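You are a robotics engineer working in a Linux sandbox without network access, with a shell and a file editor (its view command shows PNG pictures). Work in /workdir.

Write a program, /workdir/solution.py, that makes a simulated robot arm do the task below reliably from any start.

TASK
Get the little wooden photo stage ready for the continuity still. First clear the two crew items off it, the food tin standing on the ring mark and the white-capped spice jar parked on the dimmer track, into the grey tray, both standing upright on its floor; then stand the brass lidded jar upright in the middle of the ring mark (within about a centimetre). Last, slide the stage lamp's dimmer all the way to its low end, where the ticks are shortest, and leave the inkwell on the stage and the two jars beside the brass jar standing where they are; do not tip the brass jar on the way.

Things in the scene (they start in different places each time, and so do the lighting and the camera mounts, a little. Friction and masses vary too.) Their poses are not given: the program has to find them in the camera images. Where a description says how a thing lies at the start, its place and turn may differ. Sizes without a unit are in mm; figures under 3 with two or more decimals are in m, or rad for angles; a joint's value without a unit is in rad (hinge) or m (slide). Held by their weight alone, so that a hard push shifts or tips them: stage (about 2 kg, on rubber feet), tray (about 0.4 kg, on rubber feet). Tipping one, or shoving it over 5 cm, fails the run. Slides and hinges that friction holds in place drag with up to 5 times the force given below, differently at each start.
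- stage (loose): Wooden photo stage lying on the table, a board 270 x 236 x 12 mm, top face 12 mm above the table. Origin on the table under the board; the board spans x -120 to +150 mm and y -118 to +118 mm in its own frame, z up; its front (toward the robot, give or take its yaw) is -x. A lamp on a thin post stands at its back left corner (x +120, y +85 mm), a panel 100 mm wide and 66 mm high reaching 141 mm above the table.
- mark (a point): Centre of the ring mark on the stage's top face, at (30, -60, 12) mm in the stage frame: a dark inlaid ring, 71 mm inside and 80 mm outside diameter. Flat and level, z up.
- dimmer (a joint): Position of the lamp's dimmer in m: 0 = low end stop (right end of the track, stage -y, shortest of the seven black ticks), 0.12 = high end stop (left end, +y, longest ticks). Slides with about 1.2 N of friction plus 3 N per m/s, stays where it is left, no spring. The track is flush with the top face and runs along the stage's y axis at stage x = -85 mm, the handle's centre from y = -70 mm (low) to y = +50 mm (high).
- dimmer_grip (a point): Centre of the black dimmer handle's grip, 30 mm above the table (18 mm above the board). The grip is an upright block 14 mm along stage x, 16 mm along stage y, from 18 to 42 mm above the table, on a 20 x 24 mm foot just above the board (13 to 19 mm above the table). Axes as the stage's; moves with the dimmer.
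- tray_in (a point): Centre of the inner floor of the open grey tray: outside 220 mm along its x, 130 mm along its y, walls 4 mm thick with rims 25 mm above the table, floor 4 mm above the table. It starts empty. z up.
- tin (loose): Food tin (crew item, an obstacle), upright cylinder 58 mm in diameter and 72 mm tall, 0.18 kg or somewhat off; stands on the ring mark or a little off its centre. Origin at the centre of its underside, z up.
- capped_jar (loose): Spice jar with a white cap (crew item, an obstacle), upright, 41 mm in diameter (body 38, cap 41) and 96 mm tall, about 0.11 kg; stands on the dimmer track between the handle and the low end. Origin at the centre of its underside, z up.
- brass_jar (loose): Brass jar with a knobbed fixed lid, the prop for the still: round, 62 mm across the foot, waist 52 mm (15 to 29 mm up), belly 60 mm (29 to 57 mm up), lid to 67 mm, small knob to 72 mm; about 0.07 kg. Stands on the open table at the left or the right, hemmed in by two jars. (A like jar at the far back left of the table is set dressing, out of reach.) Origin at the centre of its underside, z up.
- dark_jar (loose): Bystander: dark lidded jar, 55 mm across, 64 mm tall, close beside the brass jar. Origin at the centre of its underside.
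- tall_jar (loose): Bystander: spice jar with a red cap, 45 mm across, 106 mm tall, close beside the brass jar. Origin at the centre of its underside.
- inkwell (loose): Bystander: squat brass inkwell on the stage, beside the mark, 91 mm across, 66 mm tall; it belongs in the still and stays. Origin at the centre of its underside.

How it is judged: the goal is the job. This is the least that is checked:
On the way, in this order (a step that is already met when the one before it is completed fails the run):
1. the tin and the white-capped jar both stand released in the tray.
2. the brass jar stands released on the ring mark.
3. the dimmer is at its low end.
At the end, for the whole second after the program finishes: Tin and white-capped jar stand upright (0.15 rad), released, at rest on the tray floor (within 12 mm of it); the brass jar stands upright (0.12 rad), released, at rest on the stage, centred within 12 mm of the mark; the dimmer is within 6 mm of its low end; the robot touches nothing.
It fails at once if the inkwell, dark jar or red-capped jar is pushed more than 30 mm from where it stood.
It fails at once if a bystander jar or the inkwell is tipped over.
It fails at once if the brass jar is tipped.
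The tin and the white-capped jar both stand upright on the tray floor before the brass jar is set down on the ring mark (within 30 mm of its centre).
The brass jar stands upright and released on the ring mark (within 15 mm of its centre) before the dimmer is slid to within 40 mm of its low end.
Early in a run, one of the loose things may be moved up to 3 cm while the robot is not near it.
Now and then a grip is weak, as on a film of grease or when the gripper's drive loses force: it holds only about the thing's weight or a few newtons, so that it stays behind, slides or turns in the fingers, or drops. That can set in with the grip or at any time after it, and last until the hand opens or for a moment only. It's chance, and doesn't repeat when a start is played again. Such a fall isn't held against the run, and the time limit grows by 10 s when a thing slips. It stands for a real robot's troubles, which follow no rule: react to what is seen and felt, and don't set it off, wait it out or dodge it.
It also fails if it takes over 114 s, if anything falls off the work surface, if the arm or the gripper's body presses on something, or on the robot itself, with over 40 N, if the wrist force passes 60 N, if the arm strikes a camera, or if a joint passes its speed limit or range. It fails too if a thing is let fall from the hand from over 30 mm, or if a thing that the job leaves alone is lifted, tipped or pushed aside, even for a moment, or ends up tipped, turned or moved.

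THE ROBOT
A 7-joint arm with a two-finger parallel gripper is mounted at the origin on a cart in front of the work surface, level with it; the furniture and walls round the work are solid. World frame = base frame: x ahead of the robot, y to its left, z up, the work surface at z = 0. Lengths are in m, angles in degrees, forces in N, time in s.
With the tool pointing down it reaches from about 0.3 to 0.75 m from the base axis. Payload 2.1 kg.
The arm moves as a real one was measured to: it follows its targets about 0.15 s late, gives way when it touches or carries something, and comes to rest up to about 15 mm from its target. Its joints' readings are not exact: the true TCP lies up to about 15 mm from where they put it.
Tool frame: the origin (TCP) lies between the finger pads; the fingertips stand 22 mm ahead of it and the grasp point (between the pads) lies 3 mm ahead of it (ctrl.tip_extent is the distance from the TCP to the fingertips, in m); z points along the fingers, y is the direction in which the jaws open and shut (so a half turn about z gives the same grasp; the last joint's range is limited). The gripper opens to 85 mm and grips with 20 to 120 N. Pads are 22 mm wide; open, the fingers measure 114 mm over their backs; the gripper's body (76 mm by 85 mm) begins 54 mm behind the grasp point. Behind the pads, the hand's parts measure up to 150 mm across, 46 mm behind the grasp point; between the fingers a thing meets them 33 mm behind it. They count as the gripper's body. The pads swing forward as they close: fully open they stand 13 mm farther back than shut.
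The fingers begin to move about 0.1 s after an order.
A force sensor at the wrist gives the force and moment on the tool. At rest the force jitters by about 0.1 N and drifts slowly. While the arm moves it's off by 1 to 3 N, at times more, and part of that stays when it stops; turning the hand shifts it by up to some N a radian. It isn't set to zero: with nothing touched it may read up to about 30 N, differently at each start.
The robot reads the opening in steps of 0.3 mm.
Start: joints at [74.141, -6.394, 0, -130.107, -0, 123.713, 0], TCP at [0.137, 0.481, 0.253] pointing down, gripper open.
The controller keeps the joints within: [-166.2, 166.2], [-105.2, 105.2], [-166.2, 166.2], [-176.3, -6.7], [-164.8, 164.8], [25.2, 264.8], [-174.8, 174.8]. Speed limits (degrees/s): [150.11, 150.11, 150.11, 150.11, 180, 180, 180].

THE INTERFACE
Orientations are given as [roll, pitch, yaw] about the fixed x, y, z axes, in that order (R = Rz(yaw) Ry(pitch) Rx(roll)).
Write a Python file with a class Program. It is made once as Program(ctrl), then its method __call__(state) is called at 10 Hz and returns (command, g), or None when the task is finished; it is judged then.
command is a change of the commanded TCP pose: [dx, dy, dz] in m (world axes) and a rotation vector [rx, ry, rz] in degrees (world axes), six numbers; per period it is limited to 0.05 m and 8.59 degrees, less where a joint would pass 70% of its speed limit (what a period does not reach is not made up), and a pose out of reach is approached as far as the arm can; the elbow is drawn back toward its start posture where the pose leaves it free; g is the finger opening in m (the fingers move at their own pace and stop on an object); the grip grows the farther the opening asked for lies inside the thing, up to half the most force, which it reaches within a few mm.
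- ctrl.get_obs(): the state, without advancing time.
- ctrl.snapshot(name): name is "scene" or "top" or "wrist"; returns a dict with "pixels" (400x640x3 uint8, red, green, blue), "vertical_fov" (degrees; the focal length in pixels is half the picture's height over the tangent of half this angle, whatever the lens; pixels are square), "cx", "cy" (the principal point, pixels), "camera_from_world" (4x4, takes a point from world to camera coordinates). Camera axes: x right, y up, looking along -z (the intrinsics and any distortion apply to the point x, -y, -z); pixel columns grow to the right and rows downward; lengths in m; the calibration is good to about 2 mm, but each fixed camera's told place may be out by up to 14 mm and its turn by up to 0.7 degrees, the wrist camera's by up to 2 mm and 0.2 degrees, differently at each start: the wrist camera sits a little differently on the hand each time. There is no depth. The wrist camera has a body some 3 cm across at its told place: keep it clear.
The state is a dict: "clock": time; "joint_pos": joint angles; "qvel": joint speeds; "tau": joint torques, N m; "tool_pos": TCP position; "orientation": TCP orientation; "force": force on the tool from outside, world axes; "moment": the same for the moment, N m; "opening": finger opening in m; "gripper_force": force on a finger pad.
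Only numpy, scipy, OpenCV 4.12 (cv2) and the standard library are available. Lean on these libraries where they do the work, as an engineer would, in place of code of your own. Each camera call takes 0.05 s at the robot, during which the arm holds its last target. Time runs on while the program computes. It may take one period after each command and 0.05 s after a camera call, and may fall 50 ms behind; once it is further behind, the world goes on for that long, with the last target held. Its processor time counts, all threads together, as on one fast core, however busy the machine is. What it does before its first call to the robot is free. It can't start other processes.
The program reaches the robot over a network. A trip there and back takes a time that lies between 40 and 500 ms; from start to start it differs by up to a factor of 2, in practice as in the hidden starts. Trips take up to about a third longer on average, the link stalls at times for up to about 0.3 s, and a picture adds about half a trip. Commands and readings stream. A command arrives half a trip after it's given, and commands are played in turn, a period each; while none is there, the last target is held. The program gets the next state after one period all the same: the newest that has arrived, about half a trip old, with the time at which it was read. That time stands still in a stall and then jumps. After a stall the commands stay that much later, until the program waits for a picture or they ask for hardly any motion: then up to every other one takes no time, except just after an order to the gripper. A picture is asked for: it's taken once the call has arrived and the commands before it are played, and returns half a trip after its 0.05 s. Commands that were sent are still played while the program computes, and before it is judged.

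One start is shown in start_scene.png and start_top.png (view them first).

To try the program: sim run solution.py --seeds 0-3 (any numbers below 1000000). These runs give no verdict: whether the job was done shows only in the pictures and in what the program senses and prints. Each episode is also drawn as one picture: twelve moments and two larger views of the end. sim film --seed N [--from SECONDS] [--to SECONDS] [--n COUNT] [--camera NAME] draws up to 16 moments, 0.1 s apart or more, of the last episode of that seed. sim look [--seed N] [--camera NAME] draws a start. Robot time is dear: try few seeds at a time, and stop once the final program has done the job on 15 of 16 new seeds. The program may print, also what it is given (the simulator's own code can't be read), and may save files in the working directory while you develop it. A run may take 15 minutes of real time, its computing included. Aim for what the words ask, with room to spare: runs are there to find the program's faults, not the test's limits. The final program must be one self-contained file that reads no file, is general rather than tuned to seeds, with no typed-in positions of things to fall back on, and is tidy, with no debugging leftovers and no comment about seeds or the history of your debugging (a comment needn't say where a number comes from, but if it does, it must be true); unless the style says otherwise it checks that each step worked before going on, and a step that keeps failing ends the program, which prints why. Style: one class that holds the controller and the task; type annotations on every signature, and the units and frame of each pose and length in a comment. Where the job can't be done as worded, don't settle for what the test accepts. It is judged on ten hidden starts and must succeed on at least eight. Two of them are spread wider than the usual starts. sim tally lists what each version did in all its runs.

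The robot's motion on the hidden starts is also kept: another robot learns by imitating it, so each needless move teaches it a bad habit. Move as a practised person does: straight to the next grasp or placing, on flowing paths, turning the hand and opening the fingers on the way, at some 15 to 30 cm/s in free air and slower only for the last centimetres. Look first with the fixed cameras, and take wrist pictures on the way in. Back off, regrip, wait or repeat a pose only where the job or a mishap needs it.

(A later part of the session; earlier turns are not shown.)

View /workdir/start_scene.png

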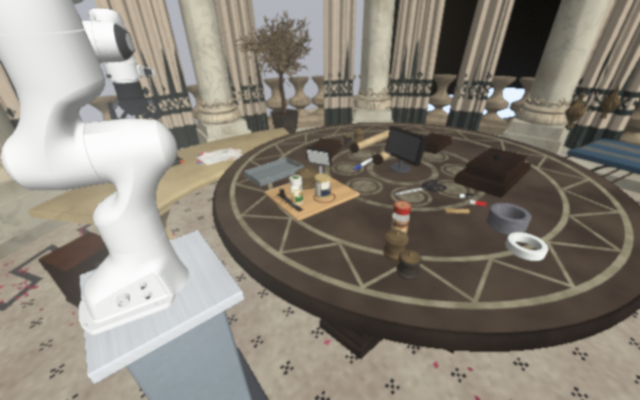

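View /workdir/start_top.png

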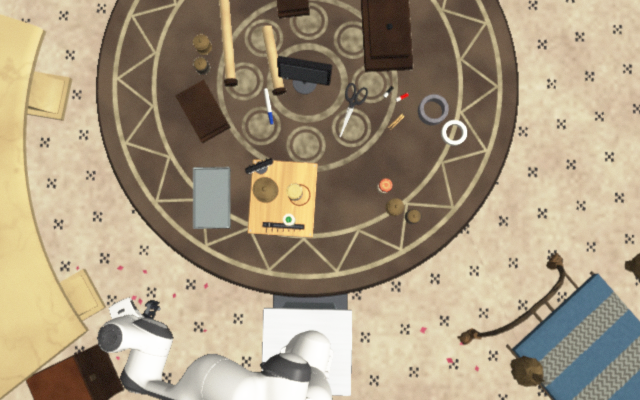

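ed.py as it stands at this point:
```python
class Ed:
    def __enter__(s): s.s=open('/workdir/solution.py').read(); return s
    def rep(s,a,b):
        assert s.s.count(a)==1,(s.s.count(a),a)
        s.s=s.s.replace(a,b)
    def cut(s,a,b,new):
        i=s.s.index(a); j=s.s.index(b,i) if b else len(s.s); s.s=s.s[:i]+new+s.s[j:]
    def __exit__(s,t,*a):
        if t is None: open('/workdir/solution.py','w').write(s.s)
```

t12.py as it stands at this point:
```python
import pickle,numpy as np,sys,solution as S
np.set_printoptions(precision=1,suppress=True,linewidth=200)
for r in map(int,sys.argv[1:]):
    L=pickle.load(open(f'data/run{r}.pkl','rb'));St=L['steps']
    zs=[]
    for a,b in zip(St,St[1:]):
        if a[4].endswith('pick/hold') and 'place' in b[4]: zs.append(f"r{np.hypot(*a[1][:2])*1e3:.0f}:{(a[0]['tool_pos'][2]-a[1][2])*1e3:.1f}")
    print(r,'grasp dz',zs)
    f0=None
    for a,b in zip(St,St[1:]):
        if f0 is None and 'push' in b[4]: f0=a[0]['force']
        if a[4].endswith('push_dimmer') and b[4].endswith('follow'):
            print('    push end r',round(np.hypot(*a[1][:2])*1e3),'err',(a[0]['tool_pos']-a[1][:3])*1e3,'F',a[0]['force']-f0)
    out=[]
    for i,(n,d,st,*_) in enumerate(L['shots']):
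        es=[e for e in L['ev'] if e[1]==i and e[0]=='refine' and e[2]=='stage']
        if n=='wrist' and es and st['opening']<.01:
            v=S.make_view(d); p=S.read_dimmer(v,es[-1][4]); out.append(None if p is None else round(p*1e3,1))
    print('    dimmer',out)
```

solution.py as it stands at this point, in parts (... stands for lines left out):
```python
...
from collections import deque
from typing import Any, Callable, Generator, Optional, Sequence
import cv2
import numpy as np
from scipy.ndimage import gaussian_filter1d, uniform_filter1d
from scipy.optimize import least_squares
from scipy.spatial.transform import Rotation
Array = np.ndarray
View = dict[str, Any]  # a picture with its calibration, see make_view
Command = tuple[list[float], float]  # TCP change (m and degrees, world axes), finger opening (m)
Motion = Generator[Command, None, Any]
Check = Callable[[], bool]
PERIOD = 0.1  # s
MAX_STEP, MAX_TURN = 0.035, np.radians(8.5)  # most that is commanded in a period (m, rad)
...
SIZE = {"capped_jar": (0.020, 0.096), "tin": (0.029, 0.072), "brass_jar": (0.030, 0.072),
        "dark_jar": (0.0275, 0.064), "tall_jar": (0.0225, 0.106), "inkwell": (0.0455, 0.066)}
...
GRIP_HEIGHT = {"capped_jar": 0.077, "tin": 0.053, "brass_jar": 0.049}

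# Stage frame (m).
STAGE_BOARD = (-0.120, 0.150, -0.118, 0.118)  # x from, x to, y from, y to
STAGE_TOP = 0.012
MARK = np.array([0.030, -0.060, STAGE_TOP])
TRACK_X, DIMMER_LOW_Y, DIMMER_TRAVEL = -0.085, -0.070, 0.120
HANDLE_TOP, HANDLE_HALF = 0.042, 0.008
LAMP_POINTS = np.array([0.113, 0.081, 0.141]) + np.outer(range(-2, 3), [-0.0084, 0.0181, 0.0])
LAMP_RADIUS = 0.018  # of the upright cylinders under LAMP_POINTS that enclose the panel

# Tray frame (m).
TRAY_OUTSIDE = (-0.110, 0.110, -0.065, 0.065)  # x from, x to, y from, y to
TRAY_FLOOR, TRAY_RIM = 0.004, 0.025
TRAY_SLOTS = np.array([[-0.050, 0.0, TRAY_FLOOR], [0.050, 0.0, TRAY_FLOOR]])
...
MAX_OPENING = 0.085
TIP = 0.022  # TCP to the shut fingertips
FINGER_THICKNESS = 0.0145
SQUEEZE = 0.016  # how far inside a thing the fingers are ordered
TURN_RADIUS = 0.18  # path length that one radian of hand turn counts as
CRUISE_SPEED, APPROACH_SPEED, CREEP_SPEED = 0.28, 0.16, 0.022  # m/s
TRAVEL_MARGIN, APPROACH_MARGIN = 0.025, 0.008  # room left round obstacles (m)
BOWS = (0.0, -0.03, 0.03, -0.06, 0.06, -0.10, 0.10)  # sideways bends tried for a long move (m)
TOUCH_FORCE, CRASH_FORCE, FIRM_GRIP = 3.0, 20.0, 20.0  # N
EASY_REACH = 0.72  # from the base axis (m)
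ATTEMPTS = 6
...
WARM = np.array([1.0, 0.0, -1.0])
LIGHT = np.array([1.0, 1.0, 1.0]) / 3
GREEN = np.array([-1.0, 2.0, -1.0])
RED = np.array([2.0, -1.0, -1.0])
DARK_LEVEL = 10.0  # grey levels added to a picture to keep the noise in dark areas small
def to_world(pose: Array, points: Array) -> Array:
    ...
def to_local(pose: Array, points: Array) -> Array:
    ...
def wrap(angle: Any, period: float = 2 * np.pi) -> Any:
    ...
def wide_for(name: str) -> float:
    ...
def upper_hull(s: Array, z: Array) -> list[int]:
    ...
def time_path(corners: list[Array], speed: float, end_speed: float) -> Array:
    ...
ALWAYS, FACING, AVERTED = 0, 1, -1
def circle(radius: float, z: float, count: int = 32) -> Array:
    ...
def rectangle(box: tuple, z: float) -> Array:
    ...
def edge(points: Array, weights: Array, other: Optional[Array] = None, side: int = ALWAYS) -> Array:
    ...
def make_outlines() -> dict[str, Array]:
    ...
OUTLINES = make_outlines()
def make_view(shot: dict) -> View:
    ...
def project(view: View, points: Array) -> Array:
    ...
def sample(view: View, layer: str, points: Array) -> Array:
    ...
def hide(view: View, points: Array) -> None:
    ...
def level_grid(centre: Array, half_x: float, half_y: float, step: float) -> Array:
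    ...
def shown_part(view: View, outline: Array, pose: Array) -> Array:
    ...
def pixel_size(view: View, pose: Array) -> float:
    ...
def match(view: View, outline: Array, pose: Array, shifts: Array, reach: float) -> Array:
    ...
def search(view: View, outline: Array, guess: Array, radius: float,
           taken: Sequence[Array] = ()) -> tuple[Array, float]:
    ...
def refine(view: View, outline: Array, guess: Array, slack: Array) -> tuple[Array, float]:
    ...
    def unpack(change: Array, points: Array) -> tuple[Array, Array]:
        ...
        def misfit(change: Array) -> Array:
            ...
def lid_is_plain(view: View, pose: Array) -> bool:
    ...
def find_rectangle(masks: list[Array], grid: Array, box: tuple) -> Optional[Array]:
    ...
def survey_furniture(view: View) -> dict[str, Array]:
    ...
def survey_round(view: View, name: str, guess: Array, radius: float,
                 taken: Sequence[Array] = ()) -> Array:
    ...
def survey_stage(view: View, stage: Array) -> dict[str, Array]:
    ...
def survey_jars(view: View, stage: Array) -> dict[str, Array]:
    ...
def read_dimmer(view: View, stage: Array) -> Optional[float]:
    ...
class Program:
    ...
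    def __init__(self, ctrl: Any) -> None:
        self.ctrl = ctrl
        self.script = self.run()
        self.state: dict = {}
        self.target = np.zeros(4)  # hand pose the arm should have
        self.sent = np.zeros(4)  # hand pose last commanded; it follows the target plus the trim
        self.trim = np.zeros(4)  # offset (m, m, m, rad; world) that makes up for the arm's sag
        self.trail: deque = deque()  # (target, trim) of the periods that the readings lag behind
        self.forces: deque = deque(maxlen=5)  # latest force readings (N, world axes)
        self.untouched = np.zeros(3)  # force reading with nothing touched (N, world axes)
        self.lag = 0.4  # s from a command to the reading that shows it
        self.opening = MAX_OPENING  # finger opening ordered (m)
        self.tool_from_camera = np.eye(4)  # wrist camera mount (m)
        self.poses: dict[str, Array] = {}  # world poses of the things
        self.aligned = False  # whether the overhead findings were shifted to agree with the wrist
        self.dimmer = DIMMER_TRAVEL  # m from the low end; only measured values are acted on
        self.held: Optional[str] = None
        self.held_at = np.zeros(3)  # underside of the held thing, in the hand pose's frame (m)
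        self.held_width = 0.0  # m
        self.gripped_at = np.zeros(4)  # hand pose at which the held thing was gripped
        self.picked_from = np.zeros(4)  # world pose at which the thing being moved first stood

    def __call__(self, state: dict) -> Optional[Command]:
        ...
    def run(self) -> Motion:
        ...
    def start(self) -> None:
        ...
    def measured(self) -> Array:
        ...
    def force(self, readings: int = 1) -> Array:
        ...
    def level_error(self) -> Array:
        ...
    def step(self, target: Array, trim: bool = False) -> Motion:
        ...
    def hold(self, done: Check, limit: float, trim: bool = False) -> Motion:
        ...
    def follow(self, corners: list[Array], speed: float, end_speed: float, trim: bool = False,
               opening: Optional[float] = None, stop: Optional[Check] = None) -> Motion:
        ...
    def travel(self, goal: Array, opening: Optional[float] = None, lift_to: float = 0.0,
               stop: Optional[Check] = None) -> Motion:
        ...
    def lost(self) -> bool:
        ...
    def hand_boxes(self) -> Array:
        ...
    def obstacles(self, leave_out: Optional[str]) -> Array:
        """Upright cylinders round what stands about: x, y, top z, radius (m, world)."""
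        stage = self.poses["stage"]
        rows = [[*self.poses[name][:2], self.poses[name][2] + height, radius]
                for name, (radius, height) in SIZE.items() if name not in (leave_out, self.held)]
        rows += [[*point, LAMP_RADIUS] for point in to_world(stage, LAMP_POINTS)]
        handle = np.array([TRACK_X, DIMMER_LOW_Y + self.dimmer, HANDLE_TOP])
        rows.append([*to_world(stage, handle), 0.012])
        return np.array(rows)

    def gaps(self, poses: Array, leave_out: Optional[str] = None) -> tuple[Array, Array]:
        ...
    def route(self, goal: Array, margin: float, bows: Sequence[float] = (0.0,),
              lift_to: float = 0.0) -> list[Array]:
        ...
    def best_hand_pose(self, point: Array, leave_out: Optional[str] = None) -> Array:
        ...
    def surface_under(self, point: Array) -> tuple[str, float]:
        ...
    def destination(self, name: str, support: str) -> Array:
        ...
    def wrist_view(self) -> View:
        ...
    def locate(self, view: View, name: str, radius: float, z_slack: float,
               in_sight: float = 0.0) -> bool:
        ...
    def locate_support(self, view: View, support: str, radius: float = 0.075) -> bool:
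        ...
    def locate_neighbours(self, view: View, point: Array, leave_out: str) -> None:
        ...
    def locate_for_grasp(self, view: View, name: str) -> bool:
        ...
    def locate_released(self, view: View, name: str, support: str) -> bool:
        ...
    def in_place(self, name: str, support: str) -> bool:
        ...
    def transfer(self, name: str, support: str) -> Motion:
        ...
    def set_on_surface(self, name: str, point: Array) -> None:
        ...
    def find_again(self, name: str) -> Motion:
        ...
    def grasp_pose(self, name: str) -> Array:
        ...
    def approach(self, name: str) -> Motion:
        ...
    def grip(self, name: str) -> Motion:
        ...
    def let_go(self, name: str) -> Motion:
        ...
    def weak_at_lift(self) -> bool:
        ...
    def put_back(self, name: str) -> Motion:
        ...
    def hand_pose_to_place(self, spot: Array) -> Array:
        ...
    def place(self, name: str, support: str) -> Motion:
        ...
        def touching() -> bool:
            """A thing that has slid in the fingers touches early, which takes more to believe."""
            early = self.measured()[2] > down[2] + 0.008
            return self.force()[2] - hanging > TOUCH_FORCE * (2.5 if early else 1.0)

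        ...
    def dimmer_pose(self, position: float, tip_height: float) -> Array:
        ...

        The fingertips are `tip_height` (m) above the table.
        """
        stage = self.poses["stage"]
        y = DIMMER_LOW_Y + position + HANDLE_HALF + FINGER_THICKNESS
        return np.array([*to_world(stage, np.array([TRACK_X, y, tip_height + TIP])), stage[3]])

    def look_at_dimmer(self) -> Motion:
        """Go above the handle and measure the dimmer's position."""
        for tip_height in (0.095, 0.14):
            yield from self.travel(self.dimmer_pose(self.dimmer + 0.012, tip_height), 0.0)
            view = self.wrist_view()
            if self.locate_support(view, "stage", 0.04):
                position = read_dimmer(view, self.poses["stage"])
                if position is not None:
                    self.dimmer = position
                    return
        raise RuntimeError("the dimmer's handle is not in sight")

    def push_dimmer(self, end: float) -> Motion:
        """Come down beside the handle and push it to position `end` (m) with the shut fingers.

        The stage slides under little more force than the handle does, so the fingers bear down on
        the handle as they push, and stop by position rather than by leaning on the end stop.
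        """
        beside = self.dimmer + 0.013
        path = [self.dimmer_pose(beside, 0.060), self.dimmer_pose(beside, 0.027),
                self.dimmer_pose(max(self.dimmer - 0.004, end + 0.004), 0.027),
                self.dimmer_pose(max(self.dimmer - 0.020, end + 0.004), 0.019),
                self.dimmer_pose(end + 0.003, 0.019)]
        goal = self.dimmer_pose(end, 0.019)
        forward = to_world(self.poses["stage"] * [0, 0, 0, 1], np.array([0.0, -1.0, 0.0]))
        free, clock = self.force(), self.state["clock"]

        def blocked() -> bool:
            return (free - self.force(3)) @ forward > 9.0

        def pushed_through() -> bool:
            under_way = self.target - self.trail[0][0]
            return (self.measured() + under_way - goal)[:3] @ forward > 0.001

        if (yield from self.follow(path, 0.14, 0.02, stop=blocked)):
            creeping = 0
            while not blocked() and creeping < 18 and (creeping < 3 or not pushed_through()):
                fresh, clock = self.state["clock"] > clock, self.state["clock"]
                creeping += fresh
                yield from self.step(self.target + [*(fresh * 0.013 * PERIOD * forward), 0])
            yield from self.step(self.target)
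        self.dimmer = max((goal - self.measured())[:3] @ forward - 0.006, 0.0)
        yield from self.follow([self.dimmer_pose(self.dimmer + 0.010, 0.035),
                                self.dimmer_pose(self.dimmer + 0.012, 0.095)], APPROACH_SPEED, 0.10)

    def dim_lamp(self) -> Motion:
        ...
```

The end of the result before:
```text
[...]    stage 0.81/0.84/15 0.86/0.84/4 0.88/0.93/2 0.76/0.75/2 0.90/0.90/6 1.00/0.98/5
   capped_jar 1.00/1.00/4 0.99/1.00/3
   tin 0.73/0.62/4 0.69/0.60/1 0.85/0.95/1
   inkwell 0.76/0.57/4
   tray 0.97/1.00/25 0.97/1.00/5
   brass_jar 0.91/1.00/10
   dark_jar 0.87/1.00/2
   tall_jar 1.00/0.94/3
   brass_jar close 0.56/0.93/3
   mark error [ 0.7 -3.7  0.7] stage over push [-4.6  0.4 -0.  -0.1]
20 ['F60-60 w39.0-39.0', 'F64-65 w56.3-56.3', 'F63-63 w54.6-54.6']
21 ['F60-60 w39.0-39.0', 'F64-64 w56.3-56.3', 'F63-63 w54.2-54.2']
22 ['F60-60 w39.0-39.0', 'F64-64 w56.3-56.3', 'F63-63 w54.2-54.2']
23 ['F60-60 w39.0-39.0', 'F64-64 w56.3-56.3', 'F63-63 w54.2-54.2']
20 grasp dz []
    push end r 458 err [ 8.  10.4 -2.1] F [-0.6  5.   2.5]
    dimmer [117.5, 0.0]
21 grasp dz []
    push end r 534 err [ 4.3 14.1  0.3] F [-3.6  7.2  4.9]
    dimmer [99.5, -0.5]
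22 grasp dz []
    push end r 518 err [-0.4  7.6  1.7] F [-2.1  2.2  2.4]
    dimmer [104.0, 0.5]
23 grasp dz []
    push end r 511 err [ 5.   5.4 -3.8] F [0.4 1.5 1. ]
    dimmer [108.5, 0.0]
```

```bash
cd /workdir && python3 - <<'E'
from ed import Ed
with Ed() as e:
    e.rep('''        self.dimmer = DIMMER_TRAVEL  # m from the low end; only measured values are acted on
''','')
    e.rep('''        handle = np.array([TRACK_X, DIMMER_LOW_Y + self.dimmer, HANDLE_TOP])
        rows.append([*to_world(stage, handle), 0.012])
''','''        rows += [[*point, HANDLE_RADIUS] for point in to_world(stage, HANDLE_POINTS)]
''')
    e.rep('''HANDLE_TOP, HANDLE_HALF = 0.042, 0.008
''','''HANDLE_TOP, HANDLE_HALF, HANDLE_RADIUS = 0.042, 0.008, 0.012
HANDLE_POINTS = np.array([[TRACK_X, DIMMER_LOW_Y + position, HANDLE_TOP]  # wherever it may be
                          for position in np.linspace(0, DIMMER_TRAVEL, 5)])
''')
    e.cut("    def look_at_dimmer(","        goal = self.dimmer_pose(end, 0.019)",'''    def look_at_dimmer(self, over: float) -> Motion:
        """Look from above dimmer position `over` (m). Returns the position (m) seen."""
        for tip_height in (0.095, 0.14):
            yield from self.travel(self.dimmer_pose(over, tip_height), 0.0)
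            view = self.wrist_view()
            if self.locate_support(view, "stage", 0.04):
                position = read_dimmer(view, self.poses["stage"])
                if position is not None:
                    return position
        raise RuntimeError("the dimmer's handle is not in sight")

    def push_dimmer(self, position: float, end: float) -> Motion:
        """Come down beside the handle and push it from `position` to `end` (m) with shut fingers.

        The stage slides under little more force than the handle does, so the fingers bear down on
        the handle as they push, and stop by position rather than by leaning on the end stop.
        Returns the dimmer position (m) above which the hand has risen again.
        """
        beside = position + 0.013
        path = [self.dimmer_pose(beside, 0.060), self.dimmer_pose(beside, 0.027),
                self.dimmer_pose(max(position - 0.004, end + 0.004), 0.027),
                self.dimmer_pose(max(position - 0.020, end + 0.004), 0.019),
                self.dimmer_pose(end + 0.003, 0.019)]
''')
    e.cut("        self.dimmer = max((goal",None,'''        clear = max((goal - self.measured())[:3] @ forward, 0.006) + 0.006
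        yield from self.follow([self.dimmer_pose(clear - 0.002, 0.035),
                                self.dimmer_pose(clear, 0.095)], APPROACH_SPEED, 0.10)
        return clear

    def dim_lamp(self) -> Motion:
        """Slide the dimmer to its low end, and see that it is there."""
        position = yield from self.look_at_dimmer(DIMMER_TRAVEL + 0.012)
        for attempt in range(3):
            over = yield from self.push_dimmer(position, -0.002 * attempt)
            position = yield from self.look_at_dimmer(over)
            if position < 0.003:
                print(f"The dimmer is seen {1000 * max(position, 0):.1f} mm from its low end.")
                return
        raise RuntimeError(f"the dimmer stays {1000 * position:.0f} mm from its low end")
''')
    e.rep('''        def blocked() -> bool:
''','''        def blocked() -> bool:
            """Whether the push (N) is more than the handle can take without moving."""
''')
    e.rep('''        def pushed_through() -> bool:
''','''        def pushed_through() -> bool:
            """Whether the commands already sent will take the hand past the goal."""
''')
    e.rep('''            """A thing that has slid in the fingers touches early, which takes more to believe."""
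''','''            """Whether it bears on something; early, as after a slide, that takes more force."""
''')
E
grep -n "self.dimmer\b" solution.py; awk 'length>100{print FILENAME": "FNR": "$0}' solution.py; sed -n '1,70p;/^class Program/,/---- planning/p' solution.py; sed -n '/def dimmer_pose/,$p' solution.py
```

```text
"""Photo stage: clear two crew items into the tray, centre the brass jar on the mark, dim the lamp.

Lengths are in m, angles in rad, forces in N and times in s unless noted. "World" is the robot's
base frame as its joint readings give it, so a thing measured by the wrist camera is right relative
to the hand even where the readings are off. A thing's pose is [x, y, z, yaw] of its origin in the
world; a hand pose is [x, y, z, yaw] of the TCP in the world, with the tool pointing down.
"""
from collections import deque
from typing import Any, Callable, Generator, Optional, Sequence

import cv2
import numpy as np
from scipy.ndimage import gaussian_filter1d, uniform_filter1d
from scipy.optimize import least_squares
from scipy.spatial.transform import Rotation

Array = np.ndarray
View = dict[str, Any]  # a picture with its calibration, see make_view
Command = tuple[list[float], float]  # TCP change (m and degrees, world axes), finger opening (m)
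Motion = Generator[Command, None, Any]
Check = Callable[[], bool]

PERIOD = 0.1  # s
MAX_STEP, MAX_TURN = 0.035, np.radians(8.5)  # most that is commanded in a period (m, rad)

# Round things: radius and height (m).
SIZE = {"capped_jar": (0.020, 0.096), "tin": (0.029, 0.072), "brass_jar": (0.030, 0.072),
        "dark_jar": (0.0275, 0.064), "tall_jar": (0.0225, 0.106), "inkwell": (0.0455, 0.066)}
# Height of the TCP above a thing's underside when it is gripped (m).
GRIP_HEIGHT = {"capped_jar": 0.077, "tin": 0.053, "brass_jar": 0.049}

# Stage frame (m).
STAGE_BOARD = (-0.120, 0.150, -0.118, 0.118)  # x from, x to, y from, y to
STAGE_TOP = 0.012
MARK = np.array([0.030, -0.060, STAGE_TOP])
TRACK_X, DIMMER_LOW_Y, DIMMER_TRAVEL = -0.085, -0.070, 0.120
HANDLE_TOP, HANDLE_HALF, HANDLE_RADIUS = 0.042, 0.008, 0.012
HANDLE_POINTS = np.array([[TRACK_X, DIMMER_LOW_Y + position, HANDLE_TOP]  # wherever it may be
                          for position in np.linspace(0, DIMMER_TRAVEL, 5)])
LAMP_POINTS = np.array([0.113, 0.081, 0.141]) + np.outer(range(-2, 3), [-0.0084, 0.0181, 0.0])
LAMP_RADIUS = 0.018  # of the upright cylinders under LAMP_POINTS that enclose the panel

# Tray frame (m).
TRAY_OUTSIDE = (-0.110, 0.110, -0.065, 0.065)  # x from, x to, y from, y to
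TRAY_FLOOR, TRAY_RIM = 0.004, 0.025
TRAY_SLOTS = np.array([[-0.050, 0.0, TRAY_FLOOR], [0.050, 0.0, TRAY_FLOOR]])

# Hand (m).
MAX_OPENING = 0.085
TIP = 0.022  # TCP to the shut fingertips
FINGER_THICKNESS = 0.0145
SQUEEZE = 0.016  # how far inside a thing the fingers are ordered
TURN_RADIUS = 0.18  # path length that one radian of hand turn counts as

CRUISE_SPEED, APPROACH_SPEED, CREEP_SPEED = 0.28, 0.16, 0.022  # m/s
TRAVEL_MARGIN, APPROACH_MARGIN = 0.025, 0.008  # room left round obstacles (m)
BOWS = (0.0, -0.03, 0.03, -0.06, 0.06, -0.10, 0.10)  # sideways bends tried for a long move (m)
TOUCH_FORCE, CRASH_FORCE, FIRM_GRIP = 3.0, 20.0, 20.0  # N
EASY_REACH = 0.72  # from the base axis (m)
ATTEMPTS = 6

# Colour contrasts, as weights on log RGB; they do not depend on brightness or colour cast.
WARM = np.array([1.0, 0.0, -1.0])
LIGHT = np.array([1.0, 1.0, 1.0]) / 3
GREEN = np.array([-1.0, 2.0, -1.0])
RED = np.array([2.0, -1.0, -1.0])
DARK_LEVEL = 10.0  # grey levels added to a picture to keep the noise in dark areas small


# ---------------------------------------------------------------------------------------- geometry
class Program:
    """The controller and the task. The task is a generator that yields one command a period."""

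    def __init__(self, ctrl: Any) -> None:
        self.ctrl = ctrl
        self.script = self.run()
        self.state: dict = {}
        self.target = np.zeros(4)  # hand pose the arm should have
        self.sent = np.zeros(4)  # hand pose last commanded; it follows the target plus the trim
        self.trim = np.zeros(4)  # offset (m, m, m, rad; world) that makes up for the arm's sag
        self.trail: deque = deque()  # (target, trim) of the periods that the readings lag behind
        self.forces: deque = deque(maxlen=5)  # latest force readings (N, world axes)
        self.untouched = np.zeros(3)  # force reading with nothing touched (N, world axes)
        self.lag = 0.4  # s from a command to the reading that shows it
        self.opening = MAX_OPENING  # finger opening ordered (m)
        self.tool_from_camera = np.eye(4)  # wrist camera mount (m)
        self.poses: dict[str, Array] = {}  # world poses of the things
        self.aligned = False  # whether the overhead findings were shifted to agree with the wrist
        self.held: Optional[str] = None
        self.held_at = np.zeros(3)  # underside of the held thing, in the hand pose's frame (m)
        self.held_width = 0.0  # m
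        self.gripped_at = np.zeros(4)  # hand pose at which the held thing was gripped
        self.picked_from = np.zeros(4)  # world pose at which the thing being moved first stood

    def __call__(self, state: dict) -> Optional[Command]:
        self.state = state
        self.forces.append(np.array(state["force"]))
        try:
            return next(self.script, None)
        except RuntimeError as error:
            print(f"Stopped at {state['clock']:.1f} s: {error}.")
            return None

    def run(self) -> Motion:
        """The whole job."""
        self.start()
        for name in ("capped_jar", "tin"):
            yield from self.transfer(name, "tray")
        yield from self.transfer("brass_jar", "stage")
        yield from self.dim_lamp()
        print(f"Done at {self.state['clock']:.1f} s.")

    def start(self) -> None:
        """Find everything from overhead, and note the link's delay and the wrist camera's mount."""
        self.target = self.measured()
        self.sent = self.target.copy()
        self.untouched = self.force()
        tool = np.eye(4)
        tool[:3, :3] = Rotation.from_euler("xyz", self.state["orientation"], True).as_matrix()
        tool[:3, 3] = self.state["tool_pos"]
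        camera_from_world = self.ctrl.snapshot("wrist")["camera_from_world"]
        self.tool_from_camera = np.linalg.inv(camera_from_world @ tool)
        before = self.ctrl.get_obs()["clock"]
        view = make_view(self.ctrl.snapshot("top"))
        self.lag = 0.25 + float(np.clip((self.ctrl.get_obs()["clock"] - before) / 1.5, 0.1, 0.6))
        self.trail = deque([(self.target, self.trim)], maxlen=round(self.lag / PERIOD) + 1)
        self.poses = survey_furniture(view)
        self.poses.update(survey_stage(view, self.poses["stage"]))
        self.poses.update(survey_jars(view, self.poses["stage"]))

    # ------------------------------------------------------------------------------------- moving

    def measured(self) -> Array:
        """The hand pose as last read."""
        yaw = np.radians(self.state["orientation"][2])
        return np.array([*self.state["tool_pos"], self.target[3] + wrap(yaw - self.target[3])])

    def force(self, readings: int = 1) -> Array:
        """Median of the latest readings of the force on the tool (N, world axes; not zeroed)."""
        return np.median(list(self.forces)[-readings:], axis=0)

    def level_error(self) -> Array:
        """From the hand as last read to its target (m, world x and y)."""
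        return (self.target - self.measured())[:2]

    def step(self, target: Array, trim: bool = False) -> Motion:
        """Command a hand pose for a period. With `trim`, make up for a lasting level error."""
        then_target, then_trim = self.trail[0]
        if trim and np.linalg.norm(then_target[:2] - self.target[:2]) < 0.003:
            error = self.level_error() - (self.trim - then_trim)[:2]
            if np.linalg.norm(error) > 0.0015:
                self.trim = np.clip(self.trim + [*(0.5 * error), 0, 0], -0.02, 0.02)
        self.target = np.array(target)
        self.trail.append((self.target, self.trim))
        change = self.target + self.trim - self.sent
        # The controller drops what exceeds its limits, so keep the excess for the next period.
        change /= max(1.0, np.linalg.norm(change[:3]) / MAX_STEP, abs(change[3]) / MAX_TURN)
        self.sent = self.sent + change
        yield [*change[:3], 0.0, 0.0, np.degrees(change[3])], self.opening

    def hold(self, done: Check, limit: float, trim: bool = False) -> Motion:
        """Stay until `done`, for at most `limit` (s). Returns whether it came true."""
        for _ in range(round(limit / PERIOD)):
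            if done():
                return True
            yield from self.step(self.target, trim)
        return done()

    def follow(self, corners: list[Array], speed: float, end_speed: float, trim: bool = False,
               opening: Optional[float] = None, stop: Optional[Check] = None) -> Motion:
        """Move through hand poses (speeds in m/s). Returns whether the move was completed.

        It is cut short by a collision, by losing what is held, or by `stop`.
        The fingers take up `opening` (m) on the way: a narrower one only once clear of the start.
        `trim` is for descents, and sets in once the joints' friction pulls the way it will end.
        """
        start, at_rest = self.target, np.array([self.force(5), self.untouched])
        poses = time_path([start, *corners], speed, end_speed)
        for left, pose in zip(range(len(poses), 0, -1), poses):
            if opening is not None and (opening > self.opening or left == 1
                                        or np.linalg.norm(pose[:2] - start[:2]) > 0.03):
                self.opening = opening
            yield from self.step(pose, trim and self.measured()[2] < start[2] - 0.02)
            if np.linalg.norm(self.force(3) - at_rest, axis=1).min() > CRASH_FORCE:
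                yield from self.step(self.measured())
                return False
            if self.lost() or (stop is not None and stop()):
                return False
        return True

    def travel(self, goal: Array, opening: Optional[float] = None, lift_to: float = 0.0,
               stop: Optional[Check] = None) -> Motion:
        """Move through free air to the hand pose `goal`, or as near above it as is safe.

        The TCP first rises straight to `lift_to` (m, world z). The rest is as in `follow`.
        """
        if np.linalg.norm(goal - self.target) < 0.001:
            return True
        path = self.route(goal, TRAVEL_MARGIN, BOWS, lift_to)
        return (yield from self.follow(path, CRUISE_SPEED, 0.10, opening=opening, stop=stop))

    def lost(self) -> bool:
        """Whether the fingers have shut past the thing they should be holding."""
        return self.held is not None and self.state["opening"] < self.held_width - 0.005

    # ----------------------------------------------------------------------------------- planning
    def dimmer_pose(self, position: float, tip_height: float) -> Array:
        """Hand pose whose shut fingers touch the handle's high side at dimmer `position` (m).

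        The fingertips are `tip_height` (m) above the table.
        """
        stage = self.poses["stage"]
        y = DIMMER_LOW_Y + position + HANDLE_HALF + FINGER_THICKNESS
        return np.array([*to_world(stage, np.array([TRACK_X, y, tip_height + TIP])), stage[3]])

    def look_at_dimmer(self, over: float) -> Motion:
        """Look from above dimmer position `over` (m). Returns the position (m) seen."""
        for tip_height in (0.095, 0.14):
            yield from self.travel(self.dimmer_pose(over, tip_height), 0.0)
            view = self.wrist_view()
            if self.locate_support(view, "stage", 0.04):
                position = read_dimmer(view, self.poses["stage"])
                if position is not None:
                    return position
        raise RuntimeError("the dimmer's handle is not in sight")

    def push_dimmer(self, position: float, end: float) -> Motion:
        """Come down beside the handle and push it from `position` to `end` (m) with shut fingers.

        The stage slides under little more force than the handle does, so the fingers bear down on
        the handle as they push, and stop by position rather than by leaning on the end stop.
        Returns the dimmer position (m) above which the hand has risen again.
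        """
        beside = position + 0.013
        path = [self.dimmer_pose(beside, 0.060), self.dimmer_pose(beside, 0.027),
                self.dimmer_pose(max(position - 0.004, end + 0.004), 0.027),
                self.dimmer_pose(max(position - 0.020, end + 0.004), 0.019),
                self.dimmer_pose(end + 0.003, 0.019)]
        goal = self.dimmer_pose(end, 0.019)
        forward = to_world(self.poses["stage"] * [0, 0, 0, 1], np.array([0.0, -1.0, 0.0]))
        free, clock = self.force(), self.state["clock"]

        def blocked() -> bool:
            """Whether the push (N) is more than the handle can take without moving."""
            return (free - self.force(3)) @ forward > 9.0

        def pushed_through() -> bool:
            """Whether the commands already sent will take the hand past the goal."""
            under_way = self.target - self.trail[0][0]
            return (self.measured() + under_way - goal)[:3] @ forward > 0.001

        if (yield from self.follow(path, 0.14, 0.02, stop=blocked)):
            creeping = 0
            while not blocked() and creeping < 18 and (creeping < 3 or not pushed_through()):
                fresh, clock = self.state["clock"] > clock, self.state["clock"]
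                creeping += fresh
                yield from self.step(self.target + [*(fresh * 0.013 * PERIOD * forward), 0])
            yield from self.step(self.target)
        clear = max((goal - self.measured())[:3] @ forward, 0.006) + 0.006
        yield from self.follow([self.dimmer_pose(clear - 0.002, 0.035),
                                self.dimmer_pose(clear, 0.095)], APPROACH_SPEED, 0.10)
        return clear

    def dim_lamp(self) -> Motion:
        """Slide the dimmer to its low end, and see that it is there."""
        position = yield from self.look_at_dimmer(DIMMER_TRAVEL + 0.012)
        for attempt in range(3):
            over = yield from self.push_dimmer(position, -0.002 * attempt)
            position = yield from self.look_at_dimmer(over)
            if position < 0.003:
                print(f"The dimmer is seen {1000 * max(position, 0):.1f} mm from its low end.")
                return
        raise RuntimeError(f"the dimmer stays {1000 * position:.0f} mm from its low end")
```

```bash
cd /workdir && sim run solution.py --seeds 300-303
```

```text
seed 300: ran (38.13 s, 0.13 s of it while the program computed)
  peaks (forces smoothed over 0.04 s; joint_speed as a share of its limit): {'wrist_N': 8.73, 'joint_speed': 0.27}
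  printed:
    The dimmer is seen 0.0 mm from its low end.
    Done at 36.8 s.
seed 301: ran (32.77 s, 0.12 s of it while the program computed)
  peaks (forces smoothed over 0.04 s; joint_speed as a share of its limit): {'wrist_N': 11.03, 'joint_speed': 0.32}
  printed:
    Stopped at 31.1 s: the dimmer's handle is not in sight.
seed 302: ran (38.88 s, 0.08 s of it while the program computed)
  peaks (forces smoothed over 0.04 s; joint_speed as a share of its limit): {'wrist_N': 15.22, 'joint_speed': 0.42}
  printed:
    The dimmer is seen 0.0 mm from its low end.
    Done at 37.5 s.
seed 303: ran (39.13 s, 0.09 s of it while the program computed)
  peaks (forces smoothed over 0.04 s; joint_speed as a share of its limit): {'wrist_N': 12.35, 'joint_speed': 0.35}
  printed:
    The dimmer is seen 0.0 mm from its low end.
    Done at 37.7 s.
seed 300 drawn, picture: /workdir/pics/film_29_300.png
seed 301 drawn, picture: /workdir/pics/film_29_301.png
seed 302 drawn, picture: /workdir/pics/film_29_302.png
seed 303 drawn, picture: /workdir/pics/film_29_303.png
4 run
```

View /workdir/pics/film_29_301.png

```bash
cd /workdir && sim film --seed 301 --from 26 --to 32.5 --n 12 --camera wrist
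```

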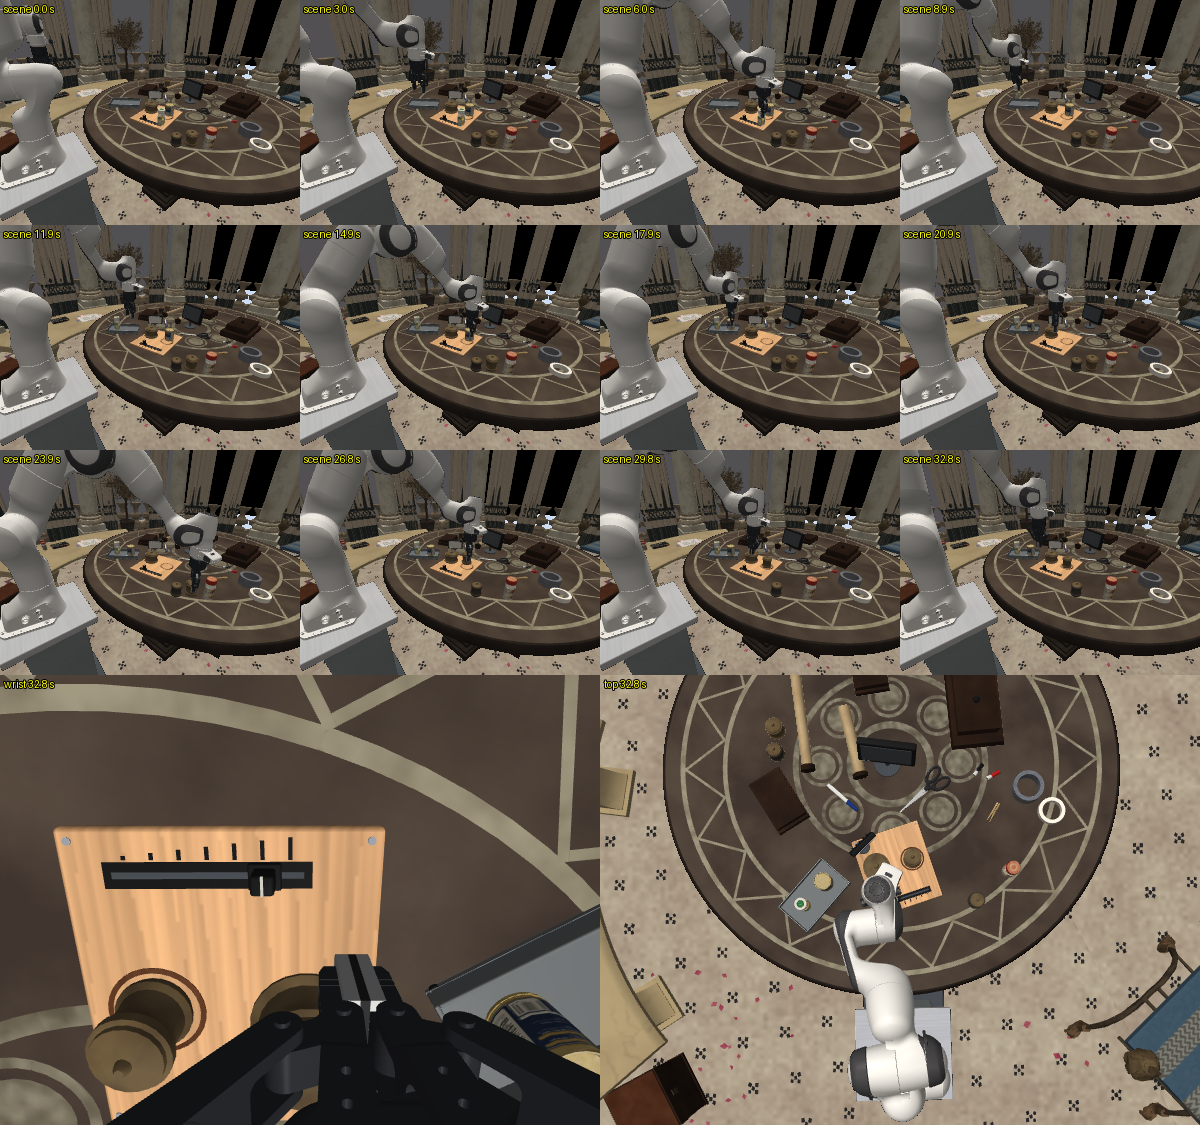

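```text
picture: /workdir/pics/part_0_301.png
```

```bash
cd /workdir && cat solution.py devtail.py > dev.py; sim run dev.py --seeds 301; python3 show.py 24; python3 t12.py 24
```

View /workdir/m.png

```text
seed 301: ran (32.77 s, 0.12 s of it while the program computed)
  peaks (forces smoothed over 0.04 s; joint_speed as a share of its limit): {'wrist_N': 11.01, 'joint_speed': 0.32}
  printed:
    Stopped at 31.1 s: the dimmer's handle is not in sight.
    log 24 lag 0.41
seed 301 drawn, picture: /workdir/pics/film_30_301.png
1 run
2 4.2 stage pos [604.8  -8.1   1.5] 17.7 moved [ 7.3 10.   1.5] score 0.80 agree 0.87
2 4.2 capped_jar pos [ 554.7 -104.2   14.6] 0.0 moved [0.4 0.3 1.2] score 0.97 agree 0.98
2 4.2 dark_jar pos [ 506.8 -267.1    1.5] 0.0 moved [ 1.  -3.6  0. ] score 0.77 agree 1.00
3 8.5 tray pos [545.9 277.8   2.8] -41.4 moved [-8.6 -5.6  1.4] score 1.00 agree 1.00
4 10.6 capped_jar pos [507.8 312.    9.4] 0.0 moved [-2.4  0.8  2.6] score 0.98 agree 1.00
5 13.2 stage pos [606.8 -12.    1.7] 17.7 moved [ 2.  -3.9  0.2] score 0.85 agree 0.88
5 13.2 tin pos [679.8 -49.6  13.6] 0.0 moved [-0.9 -3.6 -0. ] score 0.69 agree 0.72
6 17.1 tray pos [544.2 275.2   2.2] -41.3 moved [-1.7 -2.7 -0.7] score 1.00 agree 1.00
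6 17.1 capped_jar pos [507.8 307.6   8.8] 0.0 moved [ 1.7 -1.7  0. ] score 0.99 agree 0.98
7 19.1 tin pos [582.4 241.8   3.9] 0.0 moved [-0.4 -0.5 -2.2] score 0.97 agree 1.00
8 22.2 brass_jar pos [ 566.7 -310.4   -1.4] 0.0 moved [-3.1 -2.4 -2.9] score 0.74 agree 0.97
8 22.2 dark_jar pos [ 501.  -267.4   -1.4] 0.0 moved [-2.8  2.1  0. ] score 0.84 agree 1.00
8 22.2 tall_jar pos [ 602.5 -381.3   -1.4] 0.0 moved [ 1.1 -5.6  0. ] score 0.81 agree 1.00
9 26.0 stage pos [606.  -11.3   0.7] 17.9 moved [-0.9  0.7 -1. ] score 0.86 agree 0.92
10 28.4 stage pos [606.   -9.    1.2] 18.2 moved [0.1 2.2 0.5] score 0.76 agree 0.75
10 28.4 brass_jar close pos [652.8 -57.   14.2] 0.0 moved [-0.8 -0.8  1. ] score 0.40 agree 0.92
11 30.4 stage pos [610.3  -4.4   2.2] 18.1 moved [4.3 4.6 1. ] score 0.91 agree 0.94
12 31.4 stage pos [610.3  -6.    3.7] 18.0 moved [ 0.  -1.6  1.4] score 0.84 agree 0.89
24 grasp dz []
    dimmer [None, None]
```

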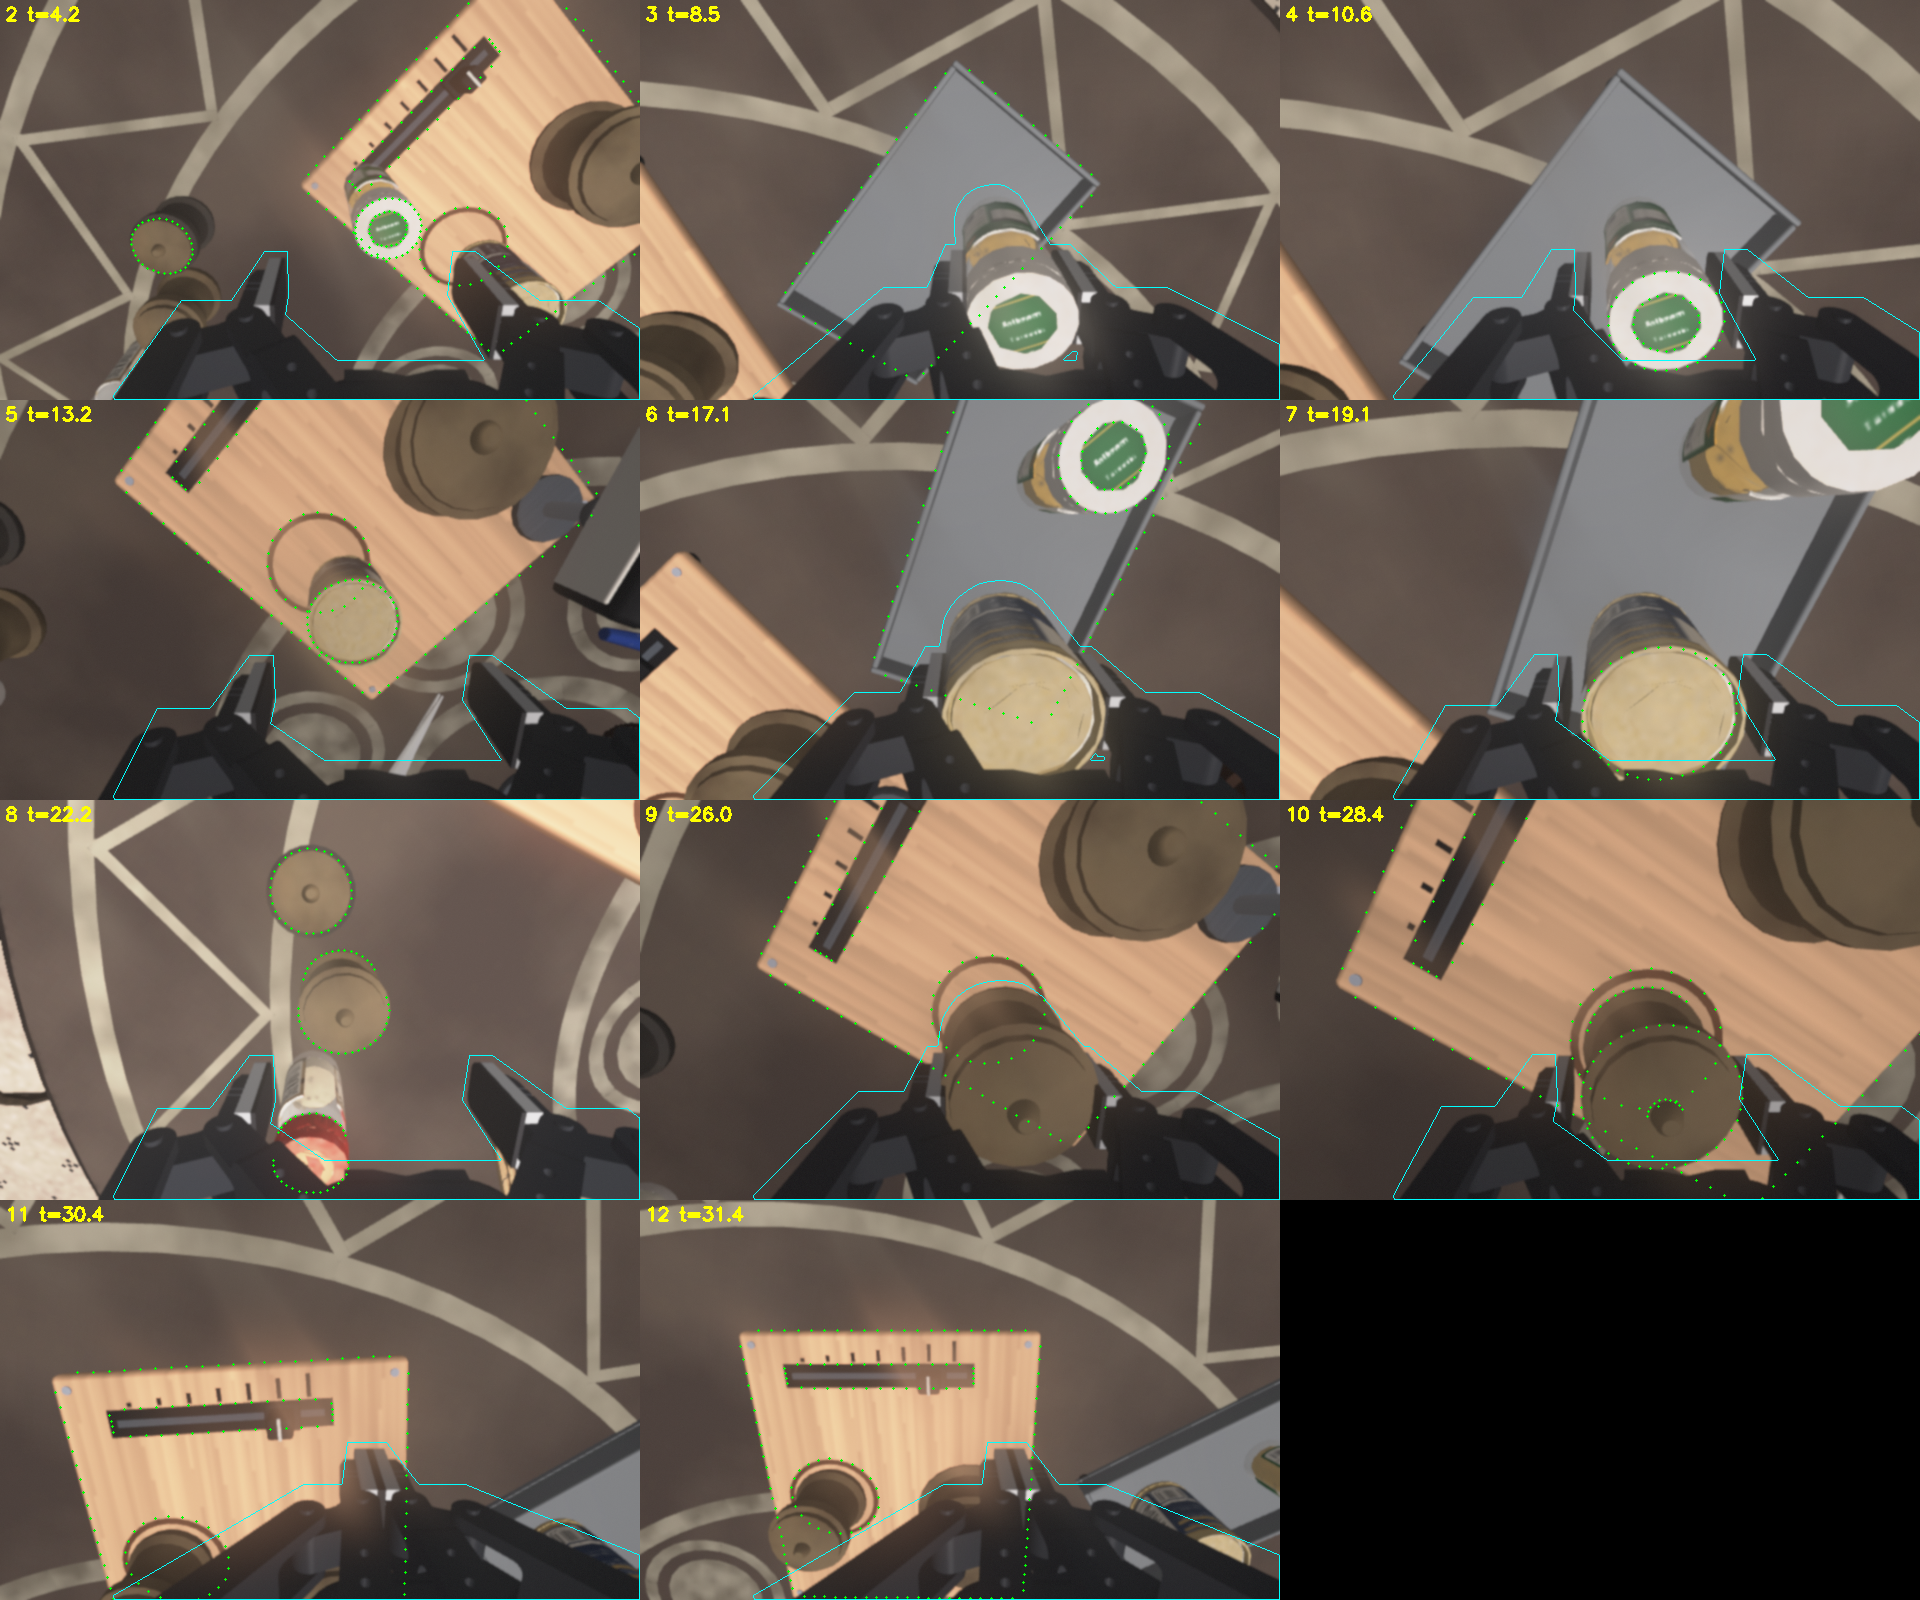

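```bash
cd /workdir && cat > t13.py <<'E'
import pickle,numpy as np,sys,solution as S,cv2
from solution import *
def prof(view,stage):
    step = 0.0005
    centre = np.array([TRACK_X, DIMMER_LOW_Y + DIMMER_TRAVEL / 2, HANDLE_TOP])
    strip = level_grid(centre, 0.003, DIMMER_TRAVEL / 2 + 0.012, step)
    points = to_world(stage, strip)
    colour = sample(view, "log", points).mean(axis=0)
    gap = round(0.005 / step)
    out=[]
    for ch,fl in ((colour[:,2],colour@LIGHT),(colour[:,2],colour[:,2])):
        flanks = np.maximum(np.roll(fl, gap), np.roll(fl, -gap))
        s = gaussian_filter1d(ch - flanks, 2.0)[gap:-gap]
        i=s.argmax(); far=np.abs(np.arange(len(s))-i)>gap
        out.append(f"{(strip[0,gap+i,1]-DIMMER_LOW_Y)*1e3:6.1f} peak {s[i]:.2f} next {s[far].max():.2f}")
    return out
for r in [3,4,6,7,8,9,13,14,15,16,18,19,20,21,22,23,24]:
    L=pickle.load(open(f'data/run{r}.pkl','rb'))
    for i,(n,d,st,*_) in enumerate(L['shots']):
        es=[e for e in L['ev'] if e[1]==i and e[0]=='refine' and e[2]=='stage']
        if n=='wrist' and es and st['opening']<.01: print(r,i,*prof(make_view(d),es[-1][4]),sep=' | ')
E
python3 t13.py; sim look --help 2>&1 | head
```

```text
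3 | 13 |  116.0 peak 0.81 next -0.07 |  116.0 peak 0.80 next 0.04
3 | 14 |    0.0 peak 0.80 next -0.08 |    0.0 peak 0.79 next 0.04
4 | 11 |  109.0 peak 0.80 next -0.08 |  109.0 peak 0.80 next 0.03
4 | 12 |    0.0 peak 0.78 next -0.07 |    0.0 peak 0.78 next 0.03
6 | 11 |  118.0 peak 0.75 next -0.14 |  118.0 peak 0.73 next 0.07
6 | 12 |    0.0 peak 0.75 next -0.11 |    0.0 peak 0.72 next 0.04
7 | 11 |  111.0 peak 0.80 next -0.17 |  111.0 peak 0.86 next 0.06
7 | 12 |    0.0 peak 0.76 next -0.14 |    0.0 peak 0.82 next 0.02
8 | 11 |  112.5 peak 0.79 next -0.18 |  112.5 peak 0.88 next 0.04
8 | 12 |    0.5 peak 0.78 next -0.15 |    0.5 peak 0.88 next 0.04
9 | 11 |  108.5 peak 1.04 next -0.12 |  108.5 peak 1.04 next 0.08
9 | 12 |    0.0 peak 0.99 next -0.12 |    0.0 peak 0.99 next 0.04
13 | 11 |  107.5 peak 0.93 next -0.14 |  107.5 peak 0.92 next 0.07
13 | 12 |    0.5 peak 0.87 next -0.12 |    0.5 peak 0.86 next 0.04
14 | 11 |   96.5 peak 1.01 next -0.16 |   96.5 peak 1.02 next 0.09
14 | 12 |    0.0 peak 1.01 next -0.12 |    0.0 peak 1.00 next 0.04
15 | 11 |   98.0 peak 0.98 next -0.15 |   98.0 peak 0.97 next 0.04
15 | 12 |    0.0 peak 0.99 next -0.11 |    0.0 peak 0.97 next 0.07
16 | 11 |  119.0 peak 0.78 next -0.18 |  119.0 peak 0.90 next 0.04
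16 | 12 |    0.0 peak 0.80 next -0.17 |    0.0 peak 0.91 next 0.04
18 | 19 |  120.0 peak 1.12 next -0.14 |  120.0 peak 1.11 next 0.05
18 | 20 |    1.5 peak 1.10 next -0.11 |    1.5 peak 1.09 next 0.03
19 | 12 |   97.0 peak 1.11 next -0.16 |   96.5 peak 1.11 next 0.02
19 | 13 |    3.0 peak 1.14 next -0.13 |    3.0 peak 1.11 next 0.03
19 | 14 |   -0.5 peak 1.16 next -0.15 |   -0.5 peak 1.14 next 0.03
20 | 11 |  117.5 peak 0.96 next -0.16 |  117.5 peak 0.95 next 0.05
20 | 12 |    0.0 peak 0.93 next -0.12 |    0.0 peak 0.91 next 0.03
21 | 11 |   99.5 peak 0.80 next -0.14 |   99.5 peak 0.89 next 0.08
21 | 12 |   -0.5 peak 0.76 next -0.11 |   -0.5 peak 0.83 next 0.05
22 | 11 |  104.0 peak 1.00 next -0.15 |  104.0 peak 0.98 next 0.04
22 | 12 |    0.5 peak 1.07 next -0.12 |    0.5 peak 1.04 next 0.03
23 | 11 |  108.5 peak 0.72 next -0.15 |  108.5 peak 0.83 next 0.04
23 | 12 |    0.0 peak 0.71 next -0.14 |    0.0 peak 0.83 next 0.02
24 | 11 |  102.5 peak 0.34 next -0.16 |  102.5 peak 0.54 next 0.05
24 | 12 |  103.0 peak 0.22 next -0.17 |  103.0 peak 0.42 next 0.05
usage: sim look [-h] [--seed SEED] [--camera CAMERA]

options:
  -h, --help       show this help message and exit
  --seed SEED
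  --camera CAMERA
```

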